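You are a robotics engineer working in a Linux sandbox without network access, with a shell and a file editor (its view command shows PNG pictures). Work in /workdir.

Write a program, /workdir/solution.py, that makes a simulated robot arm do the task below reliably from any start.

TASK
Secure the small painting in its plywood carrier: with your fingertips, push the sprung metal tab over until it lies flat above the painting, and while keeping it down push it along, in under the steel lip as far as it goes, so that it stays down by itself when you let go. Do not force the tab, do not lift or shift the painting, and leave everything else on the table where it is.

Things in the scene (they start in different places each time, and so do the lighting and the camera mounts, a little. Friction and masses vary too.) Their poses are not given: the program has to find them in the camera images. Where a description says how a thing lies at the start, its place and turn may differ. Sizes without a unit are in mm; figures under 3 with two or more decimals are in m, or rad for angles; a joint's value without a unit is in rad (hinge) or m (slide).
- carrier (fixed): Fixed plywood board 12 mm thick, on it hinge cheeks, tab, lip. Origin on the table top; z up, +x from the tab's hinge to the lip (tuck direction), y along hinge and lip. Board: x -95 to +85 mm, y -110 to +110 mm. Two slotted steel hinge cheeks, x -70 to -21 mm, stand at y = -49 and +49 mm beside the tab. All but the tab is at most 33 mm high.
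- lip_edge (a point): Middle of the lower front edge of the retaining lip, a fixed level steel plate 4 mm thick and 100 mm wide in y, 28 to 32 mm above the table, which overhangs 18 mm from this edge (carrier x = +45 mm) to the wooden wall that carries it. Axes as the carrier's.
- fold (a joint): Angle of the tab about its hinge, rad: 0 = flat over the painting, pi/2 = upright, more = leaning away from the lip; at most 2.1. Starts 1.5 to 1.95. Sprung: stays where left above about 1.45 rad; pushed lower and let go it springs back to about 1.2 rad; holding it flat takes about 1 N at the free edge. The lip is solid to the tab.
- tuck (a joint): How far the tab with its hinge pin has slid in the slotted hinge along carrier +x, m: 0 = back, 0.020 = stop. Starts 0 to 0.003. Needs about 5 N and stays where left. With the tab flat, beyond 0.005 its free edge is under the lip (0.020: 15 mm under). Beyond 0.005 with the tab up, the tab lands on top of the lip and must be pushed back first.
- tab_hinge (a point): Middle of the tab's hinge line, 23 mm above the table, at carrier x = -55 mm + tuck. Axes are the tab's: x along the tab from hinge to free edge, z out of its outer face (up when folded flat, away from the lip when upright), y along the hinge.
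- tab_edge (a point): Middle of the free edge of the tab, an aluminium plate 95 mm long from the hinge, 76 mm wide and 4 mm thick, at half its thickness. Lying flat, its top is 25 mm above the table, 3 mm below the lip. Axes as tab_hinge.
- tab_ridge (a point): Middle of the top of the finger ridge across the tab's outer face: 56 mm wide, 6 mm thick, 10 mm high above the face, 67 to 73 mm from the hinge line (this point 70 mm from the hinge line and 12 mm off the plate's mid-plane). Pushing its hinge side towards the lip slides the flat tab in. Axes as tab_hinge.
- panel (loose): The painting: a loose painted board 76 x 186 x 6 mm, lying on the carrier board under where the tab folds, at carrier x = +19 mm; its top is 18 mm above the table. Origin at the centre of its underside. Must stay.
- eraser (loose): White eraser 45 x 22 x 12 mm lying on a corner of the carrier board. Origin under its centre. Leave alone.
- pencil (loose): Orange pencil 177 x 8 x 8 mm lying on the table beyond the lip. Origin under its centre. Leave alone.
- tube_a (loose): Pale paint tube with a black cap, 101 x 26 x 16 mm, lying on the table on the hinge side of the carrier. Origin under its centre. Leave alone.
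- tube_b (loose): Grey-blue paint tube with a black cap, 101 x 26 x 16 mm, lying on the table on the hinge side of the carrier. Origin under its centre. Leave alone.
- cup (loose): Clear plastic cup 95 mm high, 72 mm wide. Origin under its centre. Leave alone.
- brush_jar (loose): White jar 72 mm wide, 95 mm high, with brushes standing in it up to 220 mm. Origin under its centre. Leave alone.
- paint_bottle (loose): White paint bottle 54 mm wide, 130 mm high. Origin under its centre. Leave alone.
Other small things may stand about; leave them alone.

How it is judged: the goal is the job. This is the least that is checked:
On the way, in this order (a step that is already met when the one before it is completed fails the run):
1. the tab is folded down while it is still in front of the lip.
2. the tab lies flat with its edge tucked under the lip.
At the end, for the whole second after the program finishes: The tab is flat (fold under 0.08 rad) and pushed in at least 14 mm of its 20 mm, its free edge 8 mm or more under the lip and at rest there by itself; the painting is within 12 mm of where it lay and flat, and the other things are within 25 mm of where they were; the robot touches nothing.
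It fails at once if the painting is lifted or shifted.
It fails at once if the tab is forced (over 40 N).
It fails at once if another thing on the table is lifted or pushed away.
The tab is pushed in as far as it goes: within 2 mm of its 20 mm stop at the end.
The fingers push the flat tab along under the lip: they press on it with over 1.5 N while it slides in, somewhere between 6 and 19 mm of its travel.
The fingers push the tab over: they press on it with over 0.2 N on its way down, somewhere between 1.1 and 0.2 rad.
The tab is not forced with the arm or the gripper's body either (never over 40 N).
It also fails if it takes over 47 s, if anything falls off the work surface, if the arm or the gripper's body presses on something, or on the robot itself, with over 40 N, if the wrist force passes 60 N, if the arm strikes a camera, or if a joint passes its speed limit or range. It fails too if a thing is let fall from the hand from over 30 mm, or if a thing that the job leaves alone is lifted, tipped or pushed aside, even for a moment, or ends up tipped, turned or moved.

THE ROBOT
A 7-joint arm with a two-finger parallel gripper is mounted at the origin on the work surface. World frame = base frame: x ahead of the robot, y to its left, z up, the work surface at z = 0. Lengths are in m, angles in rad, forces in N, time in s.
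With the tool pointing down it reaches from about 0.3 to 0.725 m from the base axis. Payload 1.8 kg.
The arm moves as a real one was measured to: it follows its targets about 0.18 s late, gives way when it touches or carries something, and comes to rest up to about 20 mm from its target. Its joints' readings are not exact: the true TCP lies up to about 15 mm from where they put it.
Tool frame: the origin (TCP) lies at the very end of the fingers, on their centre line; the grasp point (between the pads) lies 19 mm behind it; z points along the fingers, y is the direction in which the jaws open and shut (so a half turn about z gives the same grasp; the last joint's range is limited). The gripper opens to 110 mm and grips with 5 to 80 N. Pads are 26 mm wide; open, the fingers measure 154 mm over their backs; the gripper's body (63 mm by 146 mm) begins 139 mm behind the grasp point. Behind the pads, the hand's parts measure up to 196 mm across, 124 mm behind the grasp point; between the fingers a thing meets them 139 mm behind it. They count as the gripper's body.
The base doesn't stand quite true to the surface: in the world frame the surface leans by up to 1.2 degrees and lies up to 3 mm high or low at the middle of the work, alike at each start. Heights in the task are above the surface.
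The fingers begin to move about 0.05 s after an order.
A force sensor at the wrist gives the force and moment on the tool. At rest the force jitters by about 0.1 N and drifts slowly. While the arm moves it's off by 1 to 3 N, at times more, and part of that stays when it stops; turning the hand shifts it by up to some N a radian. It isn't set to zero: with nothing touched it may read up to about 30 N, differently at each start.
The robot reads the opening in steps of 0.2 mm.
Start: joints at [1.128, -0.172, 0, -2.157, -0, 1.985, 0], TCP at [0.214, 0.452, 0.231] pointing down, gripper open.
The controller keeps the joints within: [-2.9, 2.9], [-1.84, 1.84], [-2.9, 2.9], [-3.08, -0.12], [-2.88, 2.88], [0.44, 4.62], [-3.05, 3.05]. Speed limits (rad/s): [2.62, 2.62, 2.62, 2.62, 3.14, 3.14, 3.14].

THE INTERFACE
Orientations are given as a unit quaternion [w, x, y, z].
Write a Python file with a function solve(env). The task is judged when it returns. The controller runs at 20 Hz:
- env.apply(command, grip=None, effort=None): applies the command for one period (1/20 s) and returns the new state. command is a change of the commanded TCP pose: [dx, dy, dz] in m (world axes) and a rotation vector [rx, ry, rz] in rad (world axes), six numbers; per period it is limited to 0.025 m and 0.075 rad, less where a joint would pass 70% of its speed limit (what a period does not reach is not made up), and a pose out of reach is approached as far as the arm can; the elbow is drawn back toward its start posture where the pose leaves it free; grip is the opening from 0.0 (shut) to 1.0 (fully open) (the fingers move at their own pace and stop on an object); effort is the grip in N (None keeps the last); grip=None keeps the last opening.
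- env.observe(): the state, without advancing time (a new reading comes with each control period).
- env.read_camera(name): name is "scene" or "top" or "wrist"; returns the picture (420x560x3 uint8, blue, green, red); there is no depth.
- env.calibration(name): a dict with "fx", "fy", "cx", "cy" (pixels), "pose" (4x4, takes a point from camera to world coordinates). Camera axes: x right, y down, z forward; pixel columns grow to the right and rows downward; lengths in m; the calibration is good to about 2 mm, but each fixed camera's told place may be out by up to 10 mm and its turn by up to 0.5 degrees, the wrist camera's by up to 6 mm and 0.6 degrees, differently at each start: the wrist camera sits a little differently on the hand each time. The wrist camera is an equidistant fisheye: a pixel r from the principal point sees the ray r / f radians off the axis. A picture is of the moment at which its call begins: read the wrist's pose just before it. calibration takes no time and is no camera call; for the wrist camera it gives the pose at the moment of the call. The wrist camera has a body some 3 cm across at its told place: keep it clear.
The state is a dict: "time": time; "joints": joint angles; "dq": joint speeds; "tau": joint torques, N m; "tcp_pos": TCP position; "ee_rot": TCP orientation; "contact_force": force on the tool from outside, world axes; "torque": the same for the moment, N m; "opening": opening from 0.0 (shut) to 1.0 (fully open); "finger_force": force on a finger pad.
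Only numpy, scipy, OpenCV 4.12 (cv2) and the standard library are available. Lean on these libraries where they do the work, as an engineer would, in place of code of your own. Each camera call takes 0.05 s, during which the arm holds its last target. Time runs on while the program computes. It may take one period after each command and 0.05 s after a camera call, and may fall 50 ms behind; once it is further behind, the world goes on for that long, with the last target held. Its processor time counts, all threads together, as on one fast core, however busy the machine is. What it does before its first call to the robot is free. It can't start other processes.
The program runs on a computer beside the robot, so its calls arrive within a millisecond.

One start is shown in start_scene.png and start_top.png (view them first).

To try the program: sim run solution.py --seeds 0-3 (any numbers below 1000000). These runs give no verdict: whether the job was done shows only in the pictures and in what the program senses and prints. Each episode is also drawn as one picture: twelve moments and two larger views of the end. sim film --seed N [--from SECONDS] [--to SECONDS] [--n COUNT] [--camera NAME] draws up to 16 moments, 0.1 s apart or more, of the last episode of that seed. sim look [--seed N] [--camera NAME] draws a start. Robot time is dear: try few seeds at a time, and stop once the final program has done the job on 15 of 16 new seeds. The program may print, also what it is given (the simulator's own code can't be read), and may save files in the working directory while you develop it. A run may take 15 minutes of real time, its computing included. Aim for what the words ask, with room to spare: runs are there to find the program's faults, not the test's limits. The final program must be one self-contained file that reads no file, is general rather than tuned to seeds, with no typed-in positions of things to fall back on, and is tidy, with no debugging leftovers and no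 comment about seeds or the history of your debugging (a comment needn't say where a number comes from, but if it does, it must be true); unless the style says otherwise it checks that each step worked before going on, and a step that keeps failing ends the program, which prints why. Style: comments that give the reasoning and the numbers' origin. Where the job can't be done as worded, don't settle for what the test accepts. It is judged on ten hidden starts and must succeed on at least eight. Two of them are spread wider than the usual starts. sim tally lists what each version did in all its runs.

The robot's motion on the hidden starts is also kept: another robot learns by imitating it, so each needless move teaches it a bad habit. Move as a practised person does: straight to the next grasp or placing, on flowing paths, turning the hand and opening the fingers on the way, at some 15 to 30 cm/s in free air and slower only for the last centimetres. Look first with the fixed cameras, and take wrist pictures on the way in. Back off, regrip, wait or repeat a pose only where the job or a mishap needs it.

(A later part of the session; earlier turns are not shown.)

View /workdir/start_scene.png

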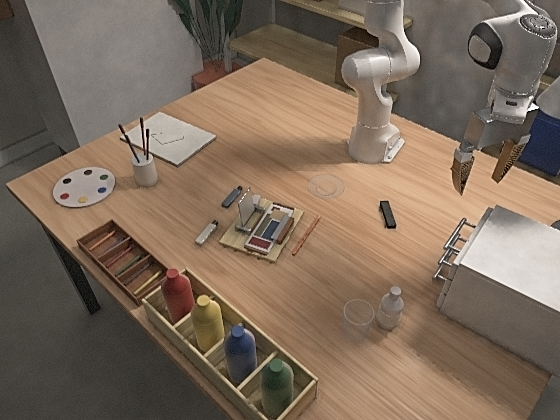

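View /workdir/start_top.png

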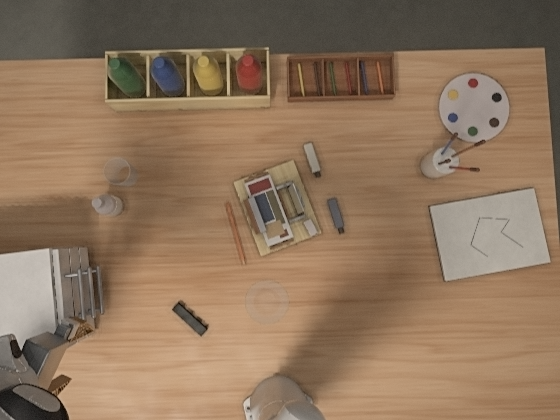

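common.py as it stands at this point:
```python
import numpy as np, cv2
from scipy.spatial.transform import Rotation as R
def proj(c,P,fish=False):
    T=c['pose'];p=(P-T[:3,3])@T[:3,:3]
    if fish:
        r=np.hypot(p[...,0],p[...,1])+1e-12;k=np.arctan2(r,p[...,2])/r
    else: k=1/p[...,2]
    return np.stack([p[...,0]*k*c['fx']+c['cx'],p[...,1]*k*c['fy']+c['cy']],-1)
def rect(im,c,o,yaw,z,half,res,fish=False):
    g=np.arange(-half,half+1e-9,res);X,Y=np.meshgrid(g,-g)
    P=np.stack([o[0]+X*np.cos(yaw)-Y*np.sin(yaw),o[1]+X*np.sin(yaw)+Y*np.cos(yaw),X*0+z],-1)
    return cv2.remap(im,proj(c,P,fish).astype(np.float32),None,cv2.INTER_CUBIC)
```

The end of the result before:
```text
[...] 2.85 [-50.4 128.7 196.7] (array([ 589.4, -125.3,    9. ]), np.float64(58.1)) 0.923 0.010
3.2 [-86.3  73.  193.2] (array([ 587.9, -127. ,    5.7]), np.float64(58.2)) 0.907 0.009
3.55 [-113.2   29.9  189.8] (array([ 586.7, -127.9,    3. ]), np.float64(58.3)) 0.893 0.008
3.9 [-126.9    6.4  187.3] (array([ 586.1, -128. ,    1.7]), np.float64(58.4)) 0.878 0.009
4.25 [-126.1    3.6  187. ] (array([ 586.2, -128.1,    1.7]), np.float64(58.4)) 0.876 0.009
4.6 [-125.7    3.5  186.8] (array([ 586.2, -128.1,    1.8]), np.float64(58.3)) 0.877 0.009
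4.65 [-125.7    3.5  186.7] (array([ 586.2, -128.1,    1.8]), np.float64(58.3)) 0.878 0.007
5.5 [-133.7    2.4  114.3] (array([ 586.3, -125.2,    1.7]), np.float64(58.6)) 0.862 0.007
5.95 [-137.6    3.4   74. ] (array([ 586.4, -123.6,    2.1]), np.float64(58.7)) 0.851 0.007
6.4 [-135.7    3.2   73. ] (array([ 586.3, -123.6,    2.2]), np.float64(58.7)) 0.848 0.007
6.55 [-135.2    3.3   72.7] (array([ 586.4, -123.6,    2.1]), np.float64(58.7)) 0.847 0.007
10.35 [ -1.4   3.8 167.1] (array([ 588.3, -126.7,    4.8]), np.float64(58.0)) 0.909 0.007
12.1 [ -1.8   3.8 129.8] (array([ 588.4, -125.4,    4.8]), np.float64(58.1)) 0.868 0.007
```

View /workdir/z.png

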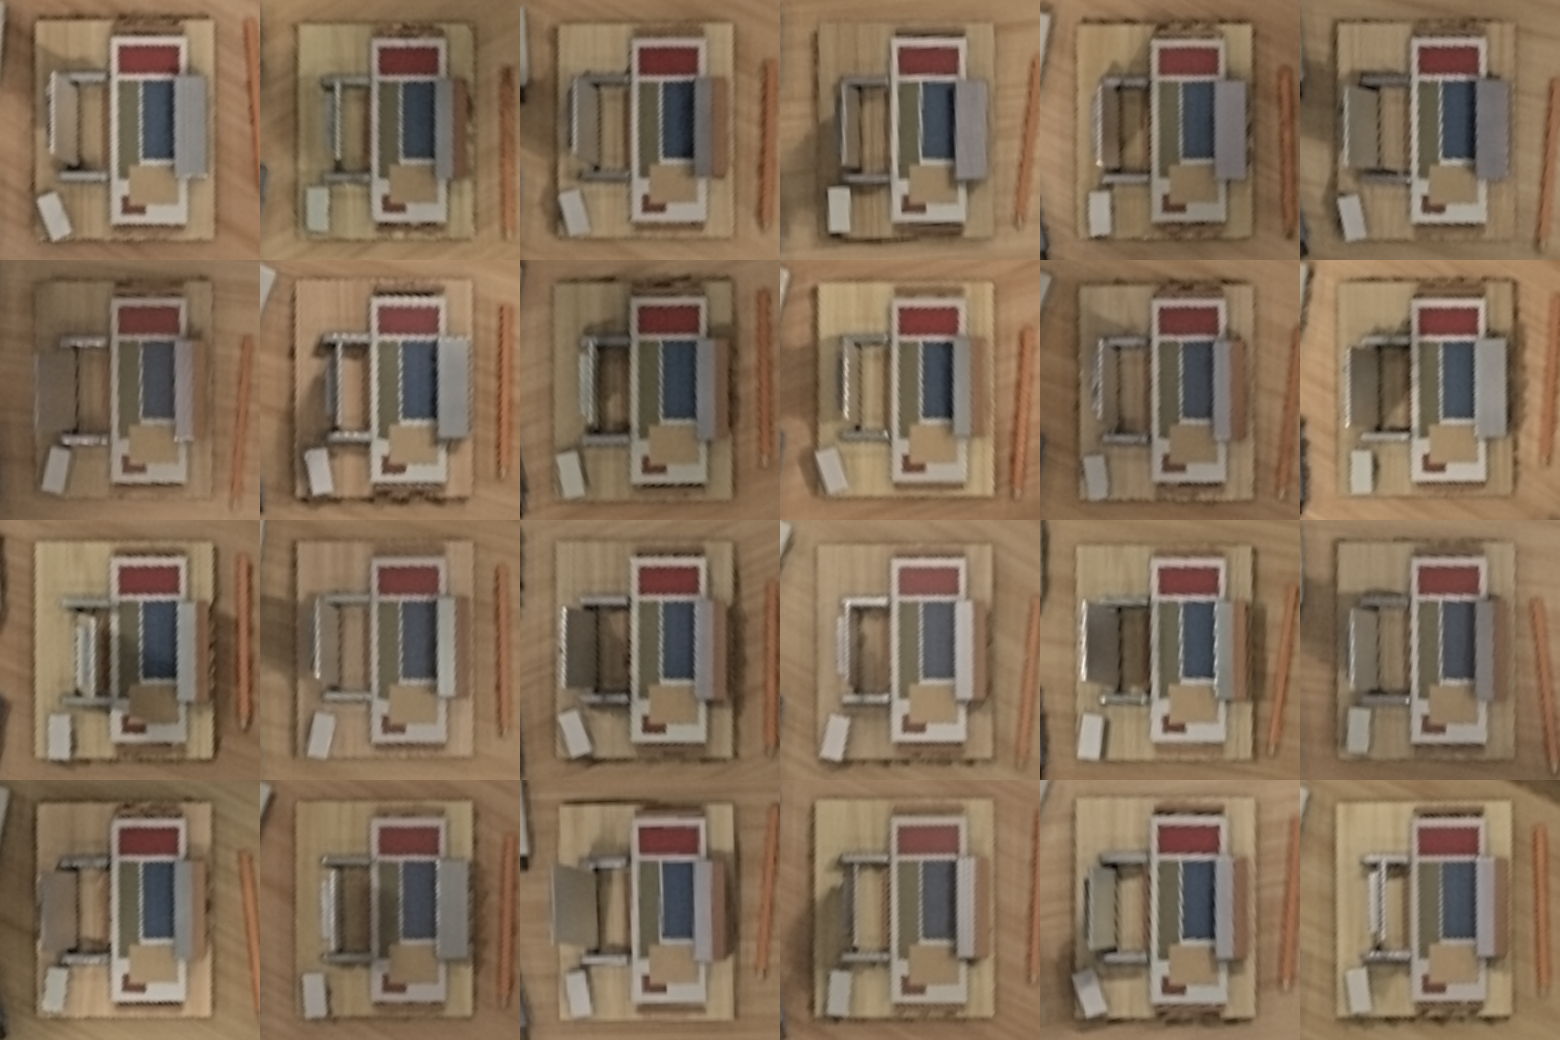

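```bash
cd /workdir; for s in 1 2 3 4 5 6 7 8; do f=$(sim look --seed $s --camera wrist | awk '{print $2}'); cp $f looks/wrist_$s.png; done; python3 -c "
from common import *
import pickle
log,pics,tp=pickle.load(open('data/p1.pkl','rb'))
im=[pics[i][2][200:290,260:350] for i in [0,3,4,8,13,14]]+[cv2.imread(f'looks/wrist_{s}.png')[200:290,170:260] for s in range(1,7)]
def sat(a):
    a=cv2.GaussianBlur(a,(0,0),.8).astype(np.float32);return cv2.cvtColor(np.clip(((a[...,1]-a[...,0])/(a[...,1]+8))*500,0,255).astype(np.uint8),cv2.COLOR_GRAY2BGR)
rows=[cv2.hconcat(im[:6]),cv2.hconcat([sat(a) for a in im[:6]]),cv2.hconcat(im[6:]),cv2.hconcat([sat(a) for a in im[6:]])]
cv2.imwrite('z.png',cv2.resize(cv2.vconcat(rows),None,fx=3.5,fy=3.5,interpolation=cv2.INTER_CUBIC))"
```

View /workdir/z.png

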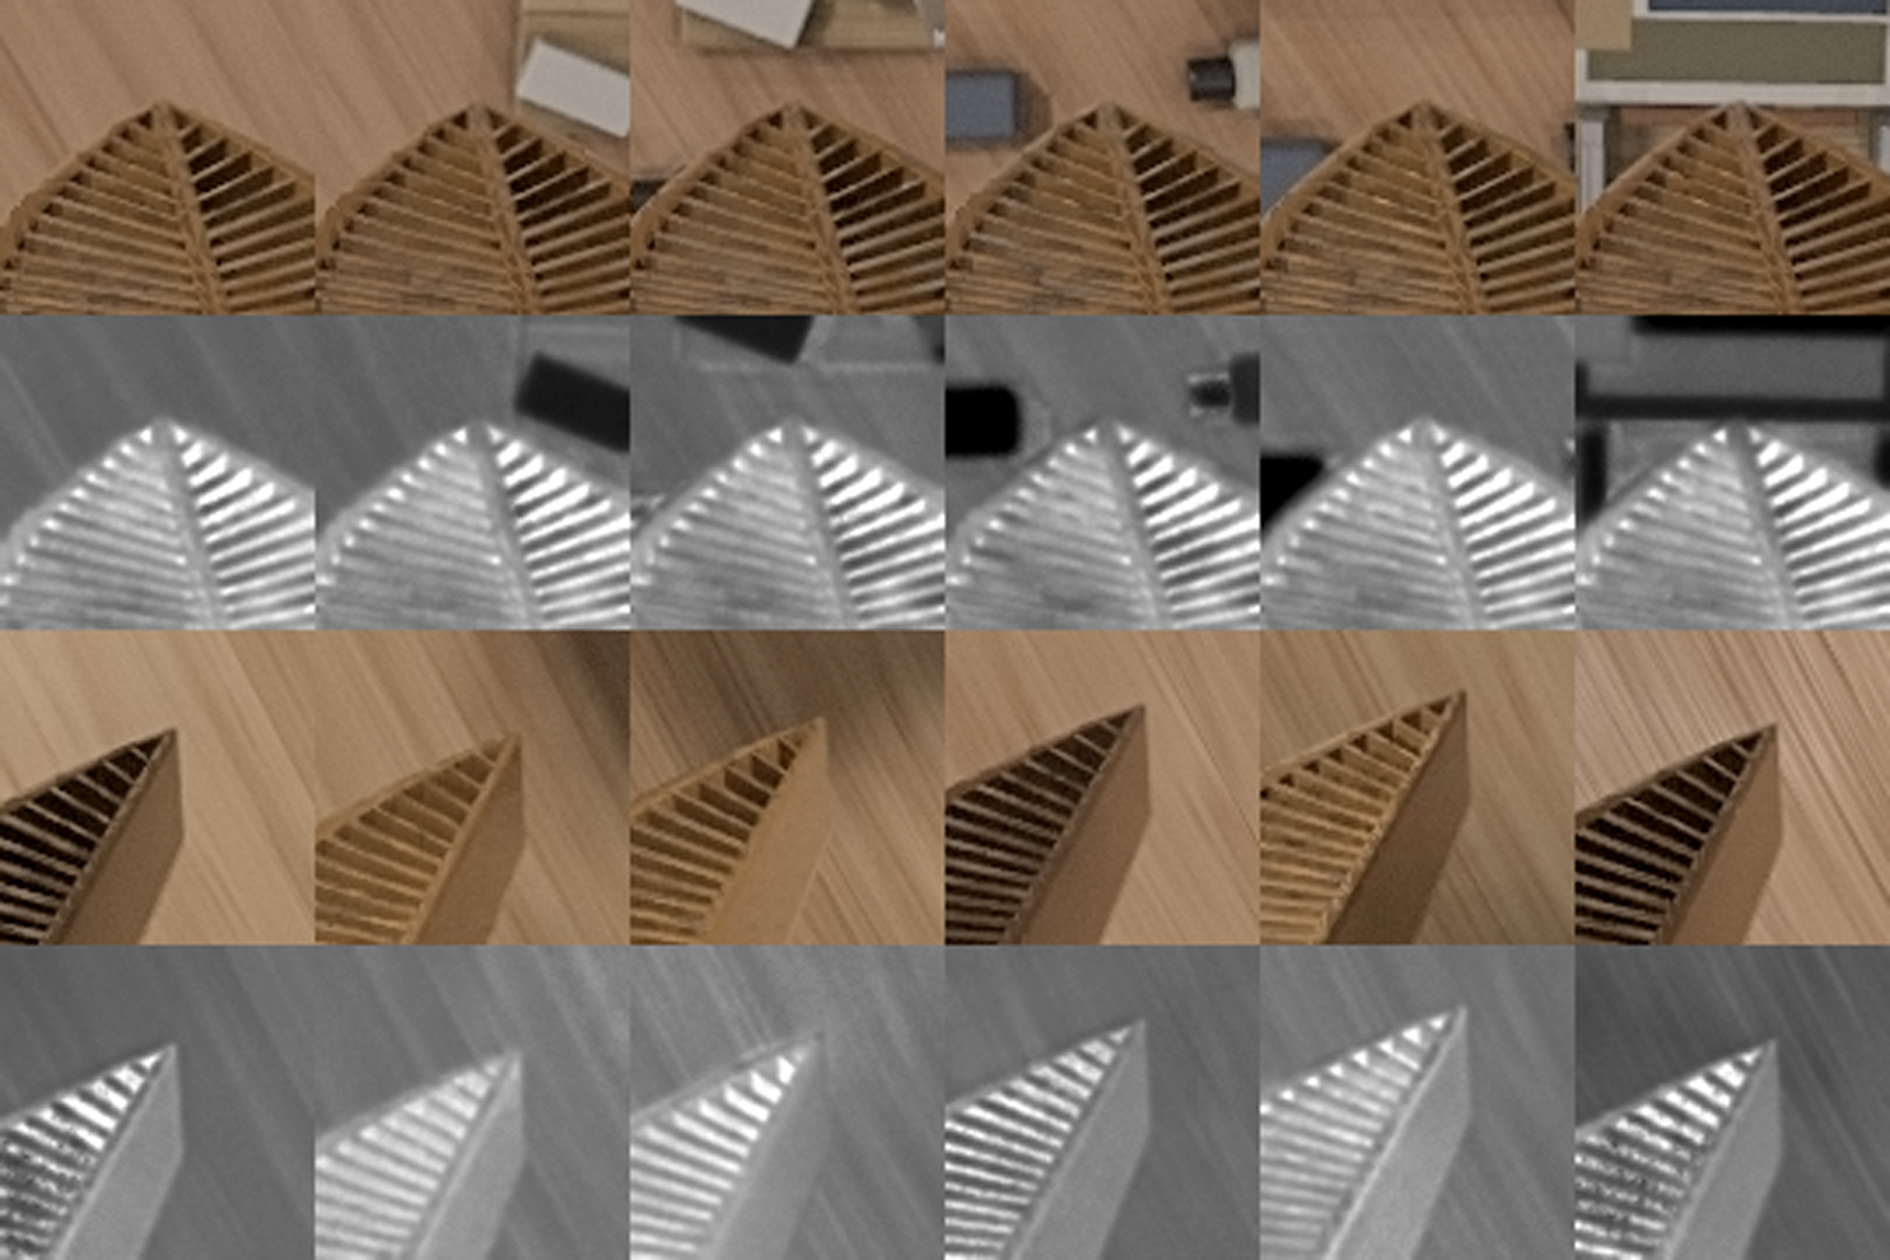

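```bash
cd /workdir; cp solution.py vision_v1.py; cat >> solution.py <<'E'


TIP = np.array([10.5, 0, 0]) * MM


def find_tip(picture, state):
    rot = rotation(state)
    told = state["tcp_pos"] + rot.apply(TIP)
    u, v = np.round(picture.pixels(told)).astype(int)
    reach, half = 16, 20
    size = reach + half
    patch = cv2.GaussianBlur(picture.image[v - size:v + size + 1, u - size:u + size + 1], (0, 0), 0.8).astype(np.float32)
    yellow = np.clip((patch[..., 1] - patch[..., 0]) / (patch[..., 1] + 8), 0.2, 0.42)
    dv, du = np.mgrid[-half:half + 1, -half:half + 1]
    wedge = np.clip(dv - np.maximum(-0.75 * du, 0.55 * du) + 0.5, 0, 1).astype(np.float32)
    _, score, _, corner = cv2.minMaxLoc(cv2.matchTemplate(yellow, wedge, cv2.TM_CCOEFF_NORMED))
    shift = np.array([u, v]) + corner - reach - picture.pixels(told)
    metres = np.linalg.norm(told - picture.eye) / picture.cal["fx"]
    return TIP + rot.inv().apply(np.asarray(picture.cal["pose"])[:3, :2] @ shift * metres), score


def rotation(state):
    return Rotation.from_quat(state["ee_rot"], scalar_first=True)


class Arm:
    def __init__(self, env):
        self.env = env
        self.state = env.observe()
        self.target = self.state["tcp_pos"].copy()
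        self.target_rot = rotation(self.state)
        self.tip_offset = TIP
        self.trim = np.zeros(3)
        self.goals = [(self.state["time"], self.tip)]
        self.forces = []

    @property
    def tip(self):
        return self.state["tcp_pos"] + rotation(self.state).apply(self.tip_offset)

    def step(self, goal, rot, learn=1.0):
        times, goals = zip(*self.goals[-12:])
        due = np.array([np.interp(self.state["time"] - LAG, times, axis) for axis in np.transpose(goals)])
        self.trim = np.clip(self.trim + 0.15 * np.asarray(learn) * (due - self.tip), -0.03, 0.03)
        move = goal - rot.apply(self.tip_offset) + self.trim - self.target
        move *= min(1, 0.0245 / (np.linalg.norm(move) + 1e-12))
        turn = (rot * self.target_rot.inv()).as_rotvec()
        turn *= min(1, 0.07 / (np.linalg.norm(turn) + 1e-12))
        self.state = self.env.apply([*move, *turn], grip=0.0, effort=30)
        self.target += move
        self.target_rot = Rotation.from_rotvec(turn) * self.target_rot
        self.goals.append((self.state["time"], goal))
        self.forces.append(self.state["contact_force"])


def arc(angle, radius):
    c, s = np.cos(angle), np.sin(angle)
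    return HINGE + np.array([radius * c - 2 * MM * s, 0, radius * s + 2 * MM * c])


def solve(env):
    np.set_printoptions(precision=1, suppress=True)
    top = Picture(env, "top")
    carrier, score = fit_carrier(top, search_table(top))
    arm = Arm(env)
    start = carrier.to_local(arm.tip)
    over = np.array([-0.125, 0, 0.195])
    direction = (start - over) / np.linalg.norm(start - over)
    points = [start, over + direction * 0.2, over + direction * 0.06, over + [0, 0, -0.01], [-0.122, 0, 0.115], [-0.115, 0, 0.074], [-0.075, 0, 0.074], [-0.045, 0, 0.074]]
    points += [arc(a, r * MM) for a, r in [(1.0, 55), (0.75, 54), (0.5, 53), (0.25, 52), (0.0, 51)]]
    points += [points[-1] - [0, 0, 0.008], points[-1] - [0, 0, 0.016]]
    n = len(points)
    path = BSpline(np.clip(np.arange(-3, n + 1), 0, n - 3), np.array(points), 3)(np.linspace(0, n - 3, 600))
    s = np.r_[0, np.cumsum(np.linalg.norm(np.diff(path, axis=0), axis=1))]
    speed = np.interp(s[-1] - s, [0.026, 0.05, 0.09, 0.17, 0.27, 0.38], [0.025, 0.06, 0.09, 0.13, 0.2, 0.28])
    speed = np.minimum(speed, np.sqrt(2 * 0.6 * (s + 0.0005)))
    t = np.r_[0, np.cumsum(np.diff(s) / speed[1:])]
    t_turn = np.interp(s[-1] - 0.33, s, t)
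    looks = list(np.interp(s[-1] - np.array([0.29, 0.19, 0.13]), s, t))
    rot0 = rotation(arm.state)
    t0 = arm.state["time"]
    seen = carrier
    tip_seen = TIP
    zero = None
    while True:
        now = env.observe()["time"] - t0 + DT
        carrier = Frame(carrier.origin + 0.25 * (seen.origin - carrier.origin), carrier.yaw + 0.25 * (seen.yaw - carrier.yaw))
        arm.tip_offset = arm.tip_offset + 0.25 * (tip_seen - arm.tip_offset)
        down = Rotation.from_euler("xz", [np.pi, carrier.yaw])
        u = min(now / t_turn, 1)
        rot = Rotation.from_rotvec((down * rot0.inv()).as_rotvec() * u * u * (3 - 2 * u)) * rot0
        local = np.array([np.interp(now, t, axis) for axis in path.T])
        arm.step(carrier.to_world(local), rot, 1.0 if local[2] > 0.03 else 0)
        if looks and now >= looks[0]:
            looks.pop(0)
            state = env.observe()
            picture = Picture(env, "wrist")
            fit, score = fit_carrier(picture, seen)
            tip_seen, ts = find_tip(picture, state)
            print(now, fit.origin * 1e3, np.degrees(fit.yaw), score, tip_seen * 1e3, ts)
            seen = fit
            arm.state = env.observe()
            zero = np.median(arm.forces[-10:], axis=0)
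        if zero is not None:
            force = (arm.state["contact_force"] - zero) @ carrier.axes
            here = carrier.to_local(arm.tip)
            if local[2] < 0.12: print("%.2f" % now, local * 1e3, here * 1e3, force, arm.trim @ carrier.axes * 1e3)
            if here[2] < 0.04 and force[2] > 5:
                break
        if now > t[-1] + 0.5:
            return
    Picture(env, "wrist")
    print("push")
    for i in range(80):
        local[0] += 0.025 * DT
        local[2] += np.clip(0.00012 * (force[2] - 6), -0.001, 0.001)
        arm.step(carrier.to_world(local), rot, 0)
        force = (arm.state["contact_force"] - zero) @ carrier.axes
        print("%.2f" % arm.state["time"], local * 1e3, carrier.to_local(arm.tip) * 1e3, force)
        if force[0] < -15:
            break
    Picture(env, "wrist")
    here = carrier.to_local(arm.tip)
    for i in range(1, 26):
        u = min(i / 20, 1)
        p = local + (here + [-0.01, 0, 0] - local) * min(1, i / 6) + np.array([0, 0, 0.08]) * u * u * (3 - 2 * u)
        arm.step(carrier.to_world(p), rot, 0)
        print("%.2f" % arm.state["time"], p * 1e3, carrier.to_local(arm.tip) * 1e3, (arm.state["contact_force"] - zero) @ carrier.axes)
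    Picture(env, "wrist")
E
cat > wrap.txt <<'E'

_solve = solve
def solve(env):
    import pickle, os, time
    rec = {'steps': [], 'pics': []}
    class W:
        def observe(s): return env.observe()
        def calibration(s, n): return env.calibration(n)
        def apply(s, c, **k):
            st = env.apply(c, **k); rec['steps'].append((list(c), st)); return st
        def read_camera(s, n):
            st = env.observe(); c = env.calibration(n); im = env.read_camera(n); rec['pics'].append((n, st, c, im)); return im
    try:
        _solve(W())
    finally:
        rec['globals'] = globals().get('TRACE')
        key = rec['pics'][0][2]['fx']
        pickle.dump(rec, open('data/run_%d_%.3f.pkl' % (time.time(), key), 'wb'))
E
cat solution.py wrap.txt > dev.py; sim run dev.py --seeds 0
```

```text
seed 0: ran (12.23 s, 0.08 s of it while the program computed)
  peaks (forces smoothed over 0.04 s; joint_speed as a share of its limit): {'wrist_N': 17.12, 'joint_speed': 0.23}
  printed:
    2.5999999999999996 [ 587.9 -127.3    4.8] 58.185935400462355 0.9097319313420854 [10.5  1.3  0. ] 0.8362200856208801
    3.15 [-121.1    0.   117. ] [-125.9   -3.6  145.7] [-0.8 -0.7 -0.1] [ -2.  -13.7  -2. ]
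    3.1999999999999997 [ 585.  -126.5    0.8] 58.552830564354245 0.8541298910229761 [11.2  1.3  0.2] 0.9023166298866272
    3.20 [-120.3    0.   109.9] [-127.6   -7.2  128.4] [-0.1  0.3 -1.2] [ -1.3 -12.9  -2.3]
    3.30 [-117.9    0.    96.7] [-126.4   -8.8  121.3] [ 0.5  0.4 -0.5] [ -0.4 -11.7  -2.3]
    3.35 [-116.     0.    90.6] [-124.9   -9.6  114.9] [ 1.   0.7 -0.9] [  0.4 -10.4  -2.1]
    3.40 [-113.1    0.    85. ] [-122.7  -10.2  108.6] [ 1.1 -0.1 -1.2] [ 1.1 -9.1 -2. ]
    3.45 [-109.1    0.    80.5] [-120.1  -10.2  102. ] [ 0.5  0.2 -0.5] [ 1.7 -7.7 -1.9]
    3.50 [-104.     0.    77.4] [-117.4   -9.5   95.3] [ 0.1  0.8 -1.8] [ 2.  -6.3 -1.8]
    3.55 [-98.4   0.   75.6] [-114.4   -8.2   88.8] [ 0.4  0.5 -0.8] [ 2.1 -5.  -1.7]
    3.60 [-92.9   0.   74.6] [-110.8   -6.5   82.9] [ 0.4  0.7 -1.2] [ 2.1 -3.9 -1.6]
    3.6499999999999995 [ 586.  -124.     1.6] 58.697064189325715 0.8449601053018465 [10.5  0.6  0. ] 0.8992839455604553
    3.65 [-87.4   0.   74.2] [-102.    -2.7   74.3] [-0.  -0.  -0.2] [ 2.1 -3.  -1.4]
    3.75 [-76.7   0.   74. ] [-97.4  -0.9  71.8] [ 0.7  0.1 -0.6] [ 2.1 -2.6 -1. ]
    3.80 [-71.6   0.   74. ] [-92.7   0.4  70.5] [ 0.2  1.5 -0.8] [ 2.3 -2.5 -0.4]
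    3.85 [-66.6   0.   74. ] [-87.6   1.3  70. ] [-0.1  0.7  1.1] [ 2.4 -2.7  0.1]
    3.90 [-61.7   0.   73.9] [-81.7   2.1  69.5] [0.  0.9 0.7] [ 2.6 -2.9  0.7]
    3.95 [-56.9   0.   73.9] [-75.4   3.   69.1] [-0.2 -0.3  0.3] [ 2.7 -3.3  1.4]
    4.00 [-52.3   0.   73.7] [-69.1   3.9  68.9] [-1.8 -0.5  0.4] [ 2.7 -3.7  2.1]
    4.05 [-47.8   0.   73.5] [-63.    4.5  69.1] [-0.8 -0.2  0.3] [ 2.5 -4.4  2.8]
    4.10 [-43.4   0.   73.1] [-57.2   4.5  69.7] [-0.7 -0.1  0.6] [ 2.1 -5.   3.5]
    4.15 [-39.3   0.   72.5] [-51.7   4.3  70.5] [-0.2  0.5 -0. ] [ 1.7 -5.7  4.1]
    4.20 [-35.3   0.   71.7] [-46.6   4.   71.3] [-0.4  0.8 -0. ] [ 1.1 -6.4  4.6]
    4.25 [-31.5   0.   70.7] [-41.9   3.6  72.2] [-0.3  1.3 -0.1] [ 0.5 -7.   5. ]
    4.30 [-28.    0.   69.3] [-37.7   3.2  73.1] [-0.3  0.9  0.2] [-0.2 -7.6  5.1]
    4.35 [-24.8   0.   67.6] [-33.9   2.8  73.7] [-0.1  0.8  0.1] [-0.8 -8.1  5.1]
    4.40 [-22.    0.   65.5] [-30.6   2.4  73.9] [0.  0.6 0.1] [-1.4 -8.5  4.9]
    4.45 [-19.5   0.   63.3] [-27.8   2.2  73.7] [-0.4  0.3  0.4] [-1.9 -8.9  4.5]
    4.50 [-17.3   0.   60.9] [-25.3   2.1  72.9] [-0.2  0.5  0.6] [-2.2 -9.2  3.9]
    4.55 [-15.3   0.   58.5] [-23.1   2.2  71.5] [-1.1  0.3  1.5] [-2.4 -9.5  3.3]
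    4.60 [-13.5   0.   56.1] [-21.1   2.3  69.8] [-0.4 -0.   1.7] [-2.5 -9.8  2.6]
    4.65 [-12.    0.   53.7] [-19.2   2.1  67.8] [-0.6  0.5  1.6] [ -2.5 -10.2   1.8]
    4.70 [-10.7   0.   51.4] [-17.3   1.8  65.6] [-0.2  0.4  1.8] [ -2.4 -10.5   1. ]
    4.75 [-9.6  0.  49.3] [-15.6   1.6  63.1] [-0.3  0.3  2.3] [ -2.3 -10.8   0.1]
    4.80 [-8.7  0.  47.2] [-13.9   1.2  60.3] [0.7 0.5 2.2] [ -2.2 -11.   -0.7]
    4.85 [-7.9  0.  45.3] [-12.3   0.9  57.3] [0.2 0.2 2.3] [ -2.  -11.2  -1.5]
    4.90 [-7.2  0.  43.4] [-10.9   0.6  54.2] [0.1 0.3 1.9] [ -1.9 -11.3  -2.1]
    4.95 [-6.7  0.  41.7] [-9.6  0.3 51.1] [0.2 0.5 1.8] [ -1.8 -11.4  -2.7]
    5.00 [-6.2  0.  40.1] [-8.3  0.1 48.2] [-0.2  1.1  1.6] [ -1.7 -11.5  -3.1]
    5.05 [-5.8  0.  38.6] [-7.2 -0.  45.4] [-0.2  0.4  2. ] [ -1.7 -11.5  -3.4]
    5.10 [-5.5  0.  37.2] [-6.2 -0.1 42.9] [0.4 0.3 2.3] [ -1.8 -11.5  -3.5]
    5.15 [-5.3  0.  35.8] [-5.3 -0.2 40.6] [0.6 0.3 2. ] [ -1.9 -11.5  -3.5]
    5.20 [-5.1  0.  34.6] [-4.5 -0.2 38.6] [0.7 0.7 1.9] [ -2.1 -11.4  -3.5]
    5.25 [-4.9  0.  33.3] [-4.  -0.2 36.9] [1.  0.9 2.2] [ -2.3 -11.4  -3.3]
    5.30 [-4.7  0.  32.1] [-3.6 -0.2 35.4] [0.8 0.8 2.1] [ -2.6 -11.4  -3.2]
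    5.35 [-4.6  0.  30.9] [-3.4 -0.3 34.2] [0.7 0.8 2.3] [ -2.9 -11.4  -3. ]
    5.40 [-4.5  0.  29.6] [-3.2 -0.3 33.2] [0.8 0.7 2.3] [ -2.9 -11.4  -3. ]
    5.45 [-4.4  0.  28.4] [-3.1 -0.3 32.3] [0.9 1.  2.5] [ -2.9 -11.4  -3. ]
    5.50 [-4.3  0.  27.1] [-3.  -0.4 31.5] [0.9 1.3 2.5] [ -2.9 -11.4  -3. ]
    5.55 [-4.2  0.  25.9] [-2.9 -0.4 30.7] [1.1 0.9 2.9] [ -2.9 -11.4  -3. ]
    5.60 [-4.2  0.  24.6] [-2.8 -0.4 29.9] [0.9 0.6 3.3] [ -2.9 -11.4  -3. ]
    5.65 [-4.1  0.  23.4] [-2.7 -0.5 29. ] [0.7 1.  3.4] [ -2.9 -11.4  -3. ]
    5.70 [-4.1  0.  22.1] [-2.6 -0.5 28.2] [0.8 1.4 4.5] [ -2.9 -11.4  -3. ]
    5.75 [-4.1  0.  20.9] [-2.6 -0.6 27.8] [0.5 2.2 7.6] [ -2.9 -11.4  -3. ]
    push
    5.98 [-2.8  0.  21.1] [-2.6 -0.6 27.7] [0.4 2.7 8.4]
    6.03 [-1.6  0.  21.4] [-2.5 -0.7 27.7] [0.3 2.8 8.5]
    6.08 [-0.3  0.  21.7] [-2.5 -0.7 27.7] [-0.   3.1  8.4]
    6.13 [ 0.9  0.  21.9] [-2.4 -0.7 27.7] [-0.7  3.2  8.7]
    6.18 [ 2.2  0.  22.3] [-2.3 -0.8 27.7] [-1.   3.2  8.7]
    6.23 [ 3.4  0.  22.6] [-2.2 -0.8 27.7] [-1.5  3.2  8.5]
    6.28 [ 4.7  0.  22.9] [-2.1 -0.9 27.8] [-1.9  3.3  7.9]
    6.33 [ 5.9  0.  23.1] [-2.  -0.9 27.8] [-2.1  2.9  7.9]
    6.38 [ 7.2  0.  23.3] [-1.9 -1.  27.8] [-2.3  2.8  7.5]
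    6.43 [ 8.4  0.  23.5] [-1.7 -1.  27.8] [-2.6  2.6  7.2]
    6.48 [ 9.7  0.  23.7] [-1.4 -1.1 27.9] [-2.7  2.1  6.3]
    6.53 [10.9  0.  23.7] [-0.8 -1.2 28.1] [-2.6  1.2  5.2]
    6.58 [12.2  0.  23.6] [ 0.1 -1.4 28.2] [-2.2  0.8  4.3]
    6.63 [13.4  0.  23.4] [ 1.4 -1.5 28.1] [-2.1  0.9  4.7]
    6.68 [14.7  0.  23.2] [ 2.6 -1.8 28.1] [-2.1  0.5  5.3]
    6.73 [15.9  0.  23.2] [ 3.8 -2.1 28.1] [-2.4  0.9  5.4]
    6.78 [17.2  0.  23.1] [ 5.  -2.3 28.1] [-2.5  1.1  5.1]
    6.83 [18.4  0.  23. ] [ 6.2 -2.5 28.1] [-2.4  0.9  5.3]
    6.88 [19.7  0.  22.9] [ 7.4 -2.7 28.1] [-2.2  0.8  5.6]
    6.93 [20.9  0.  22.8] [ 8.6 -2.8 28. ] [-2.3  0.9  5.7]
    6.98 [22.2  0.  22.8] [ 9.8 -3.  28. ] [-2.4  0.9  5.6]
    7.03 [23.4  0.  22.7] [11.  -3.2 28. ] [-2.8  0.4  5.4]
    7.08 [24.7  0.  22.7] [12.1 -3.3 28. ] [-2.4  0.7  5.4]
    7.13 [25.9  0.  22.6] [13.3 -3.5 28. ] [-2.5  1.1  5.7]
    7.18 [27.2  0.  22.5] [14.5 -3.7 28. ] [-2.4  1.   5.7]
    7.23 [28.4  0.  22.5] [15.7 -3.8 28. ] [-2.1  0.9  5.4]
    7.28 [29.7  0.  22.4] [17. -4. 28.] [-2.4  0.5  5.5]
    7.33 [30.9  0.  22.4] [18.1 -4.1 27.9] [-4.2  0.9  5.5]
    7.38 [32.2  0.  22.3] [18.2 -4.2 27.7] [-4.   1.1  6.6]
    7.43 [33.4  0.  22.4] [18.3 -4.3 27.6] [-4.5  1.6  7. ]
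    7.48 [34.7  0.  22.5] [18.4 -4.3 27.7] [-4.7  1.7  6.8]
    7.53 [35.9  0.  22.6] [18.6 -4.3 27.7] [-4.8  1.7  6.6]
    7.58 [37.2  0.  22.7] [19.  -4.3 27.7] [-4.8  1.4  6.3]
    7.63 [38.4  0.  22.7] [19.6 -4.3 27.8] [-4.9  1.6  6.3]
    7.68 [39.7  0.  22.7] [20.5 -4.3 27.8] [-5.1  1.9  6.6]
    7.73 [40.9  0.  22.8] [21.6 -4.4 27.7] [-4.6  2.   6.5]
    7.78 [42.2  0.  22.9] [22.9 -4.4 27.8] [-4.5  1.8  6.3]
    7.83 [43.4  0.  22.9] [24.2 -4.4 27.8] [-4.7  2.   6.8]
    7.88 [44.7  0.  23. ] [25.6 -4.5 27.8] [-4.8  1.9  7. ]
    7.93 [45.9  0.  23.1] [27.  -4.5 27.8] [-4.4  2.2  6.8]
    7.98 [47.2  0.  23.2] [28.4 -4.5 27.8] [-5.2  2.2  6.7]
    8.03 [48.4  0.  23.3] [29.7 -4.5 27.8] [-5.1  2.   6.5]
    8.08 [49.7  0.  23.4] [31.  -4.5 27.9] [-4.5  2.   6.6]
    8.13 [50.9  0.  23.4] [32.2 -4.5 27.9] [-4.9  2.   6.3]
    8.18 [52.2  0.  23.5] [33.4 -4.6 27.9] [-4.8  2.1  6.6]
    8.23 [53.4  0.  23.5] [34.6 -4.6 27.9] [-4.9  2.   6.9]
    8.28 [54.7  0.  23.6] [35.8 -4.6 27.9] [-4.8  2.   6.3]
    8.33 [55.9  0.  23.7] [35.9 -4.6 27.9] [-5.9  1.7  7. ]
    8.38 [57.2  0.  23.8] [36.  -4.6 27.9] [-6.3  2.3  7. ]
    8.43 [58.4  0.  23.9] [36.  -4.6 27.9] [-7.   2.1  6.7]
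    8.48 [59.7  0.  24. ] [36.1 -4.6 27.9] [-7.2  2.   6.8]
    8.53 [60.9  0.  24.1] [36.1 -4.7 27.8] [-7.4  2.2  6.8]
    8.58 [62.2  0.  24.2] [36.1 -4.7 27.8] [-7.7  2.2  6.7]
    8.63 [63.4  0.  24.3] [36.2 -4.7 27.8] [-8.4  1.9  6.4]
    8.68 [64.7  0.  24.3] [36.2 -4.7 27.8] [-8.7  2.1  6.6]
    8.73 [65.9  0.  24.4] [36.2 -4.7 27.8] [-8.8  1.9  6.9]
    8.78 [67.2  0.  24.5] [36.3 -4.7 27.7] [-9.1  1.9  6.8]
    8.83 [68.4  0.  24.6] [36.3 -4.7 27.7] [-9.7  2.2  6.8]
    8.88 [69.7  0.  24.7] [36.4 -4.7 27.7] [-10.1   2.2   6.6]
    8.93 [70.9  0.  24.8] [36.4 -4.7 27.7] [-10.6   2.4   6.8]
    8.98 [72.2  0.  24.9] [36.5 -4.7 27.7] [-11.    2.2   7.1]
    9.03 [73.4  0.  25. ] [36.5 -4.7 27.6] [-11.3   2.1   7.1]
    9.08 [74.7  0.  25.1] [36.5 -4.8 27.6] [-11.8   2.4   6.9]
    9.13 [75.9  0.  25.2] [36.6 -4.8 27.6] [-12.    2.2   7. ]
    9.18 [77.2  0.  25.4] [36.6 -4.8 27.6] [-12.4   2.2   6.9]
    9.23 [78.4  0.  25.5] [36.6 -4.8 27.6] [-12.7   2.3   6.9]
    9.28 [79.7  0.  25.6] [36.7 -4.8 27.6] [-13.    2.1   7. ]
    9.33 [80.9  0.  25.7] [36.7 -4.8 27.6] [-13.2   2.2   6.9]
    9.38 [82.2  0.  25.8] [36.8 -4.8 27.5] [-13.5   2.1   6.9]
    9.43 [83.4  0.  25.9] [36.8 -4.8 27.5] [-14.    2.1   6.9]
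    9.48 [84.7  0.  26. ] [36.8 -4.8 27.5] [-14.4   2.1   6.9]
    9.53 [85.9  0.  26.1] [36.9 -4.8 27.5] [-14.7   2.    6.6]
    9.58 [87.2  0.  26.2] [36.9 -4.8 27.5] [-15.1   2.2   6.8]
    9.68 [77.1 -0.8 27. ] [37.  -4.9 27.5] [-15.7   2.1   6.9]
    9.73 [67.1 -1.6 28.9] [36.9 -4.9 27.5] [-14.7   2.2   6.9]
    9.78 [57.1 -2.4 31.7] [36.5 -5.  27.4] [-11.8   2.6   6.8]
    9.83 [47.  -3.2 35.4] [35.9 -5.3 27.4] [-6.5  3.   6.5]
    9.88 [37.  -4.  39.8] [35.7 -5.5 27.6] [-4.5  3.5  5.5]
    9.93 [26.9 -4.8 44.8] [35.3 -5.9 28. ] [-1.5  3.9  3.2]
    9.98 [26.9 -4.8 50. ] [34.6 -6.9 28.9] [1.4 1.7 0.2]
    10.03 [26.9 -4.8 55.7] [32.7 -8.9 30.5] [ 2.3  1.  -0.4]
    10.08 [26.9 -4.8 61.5] [ 29.3 -11.4  32.9] [ 1.   0.3 -0.2]
    10.13 [26.9 -4.8 67.5] [ 25.8 -14.4  36.1] [ 0.3 -0.1 -1.2]
    10.18 [26.9 -4.8 73.5] [ 23.  -17.5  40.2] [ 0.   0.3 -0.3]
    10.23 [26.9 -4.8 79.3] [ 21.1 -19.7  45.1] [-0.4  0.8  0. ]
    10.28 [26.9 -4.8 85. ] [ 20.1 -20.7  50.5] [-0.8 -0.  -0.1]
    10.33 [26.9 -4.8 90.2] [ 20.  -20.8  56.5] [-0.1 -0.3 -0.3]
    10.38 [26.9 -4.8 95. ] [ 20.6 -20.4  62.9] [ 0.   0.3 -0. ]
    10.43 [26.9 -4.8 99.2] [ 21.5 -19.9  69.3] [0.6 0.1 0.6]
    10.48 [ 26.9  -4.8 102.6] [ 22.5 -19.3  75.7] [ 0.6 -0.1  0.9]
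    10.53 [ 26.9  -4.8 105.3] [ 23.3 -18.9  81.7] [ 0.4 -0.   1.2]
    10.58 [ 26.9  -4.8 106.9] [ 23.9 -18.5  87.1] [0.3 0.3 1.4]
    10.63 [ 26.9  -4.8 107.5] [ 24.3 -18.3  91.7] [ 0.1 -0.5  1.2]
    10.68 [ 26.9  -4.8 107.5] [ 24.5 -18.2  95.4] [ 0.5 -0.1  1.9]
    10.73 [ 26.9  -4.8 107.5] [ 24.5 -18.1  98. ] [0.2 0.1 1.2]
    10.78 [ 26.9  -4.8 107.5] [ 24.6 -18.1  99.6] [-0.2  0.5  1.2]
    10.83 [ 26.9  -4.8 107.5] [ 24.5 -18.1 100.2] [0.2 0.5 1. ]
    10.88 [ 26.9  -4.8 107.5] [ 24.5 -18.  100.2] [0.3 0.4 0.4]
seed 0 drawn, picture: /workdir/pics/film_3_0.png
1 run
```

View /workdir/pics/film_3_0.png

```bash
cd /workdir; python3 -c "
from common import *
import pickle,glob
r=pickle.load(open(sorted(glob.glob('data/run_*'))[-1],'rb'))
im=[cv2.resize(p[3][90:290,180:430],None,fx=2.6,fy=2.6,interpolation=cv2.INTER_CUBIC) for p in r['pics'][-3:]]
cv2.imwrite('z.png',cv2.hconcat(im))
np.set_printoptions(precision=1,suppress=True)
for c,s in r['steps'][::6]: print('%.2f'%s['time'],(R.from_euler('xz',[180,58.7],degrees=True).inv()*R.from_quat(s['ee_rot'],scalar_first=True)).as_rotvec(degrees=True))
"
```

View /workdir/z.png

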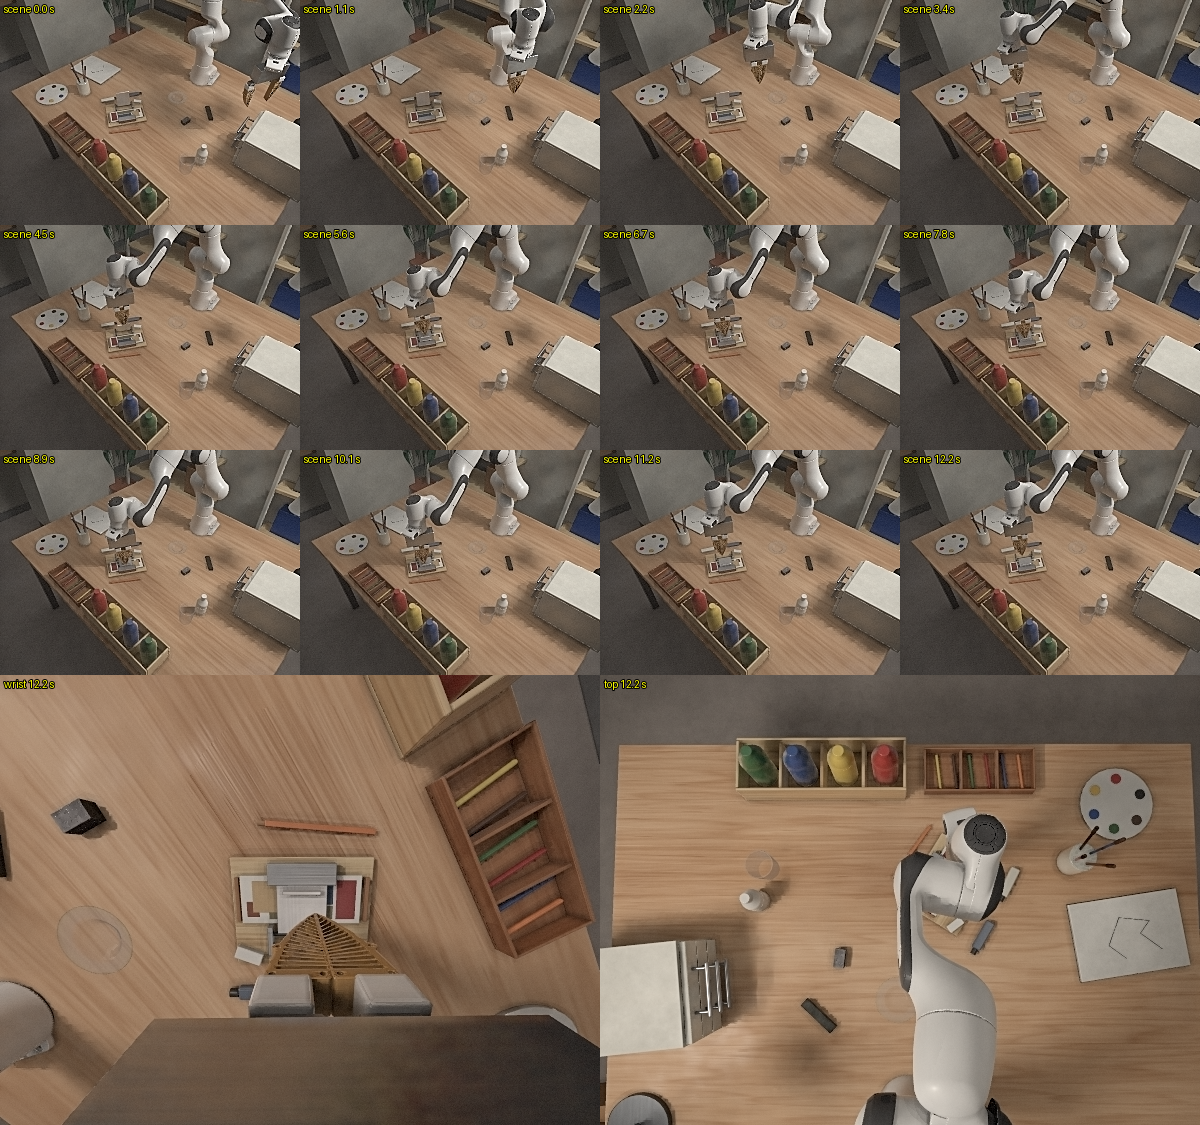

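```text
0.18 [-0.  -0.4 -5.9]
0.48 [ 0.2 -1.1 -5.1]
0.78 [ 0.3 -1.1 -4.1]
1.08 [ 0.3 -0.6 -3. ]
1.38 [ 0.4 -0.4 -2. ]
1.68 [ 0.8 -0.6 -1. ]
1.98 [0.9 1.  0. ]
2.28 [0.1 1.  0.6]
2.58 [0.2 0.9 1.2]
2.93 [0.4 0.8 1.4]
3.23 [0.2 0.4 1.4]
3.58 [ 0.7 -0.8  1.2]
3.93 [ 1.  -0.6 -0.8]
4.23 [ 0.9  0.2 -1. ]
4.53 [ 0.4  1.  -0.9]
4.83 [ 0.8  1.1 -0.8]
5.13 [ 0.8  1.  -0.8]
5.43 [ 0.9  1.1 -0.8]
5.73 [ 1.   1.2 -0.8]
6.08 [ 1.   1.2 -0.8]
6.38 [ 0.9  0.8 -0.8]
6.68 [ 0.7  0.6 -0.8]
6.98 [ 0.5  0.6 -0.8]
7.28 [ 0.4  0.6 -0.8]
7.58 [ 0.3  0.2 -0.7]
7.88 [ 0.1  0.2 -0.7]
8.18 [ 0.1  0.3 -0.7]
8.48 [ 0.2 -0.1 -0.7]
8.78 [ 0.3 -0.6 -0.7]
9.08 [ 0.5 -1.1 -0.7]
9.38 [ 0.7 -1.6 -0.7]
9.73 [ 0.9 -2.2 -0.7]
10.03 [ 0.9 -1.4  0.2]
10.33 [-0.4 -0.6  0.8]
10.63 [-0.6 -0.3  0.5]
```

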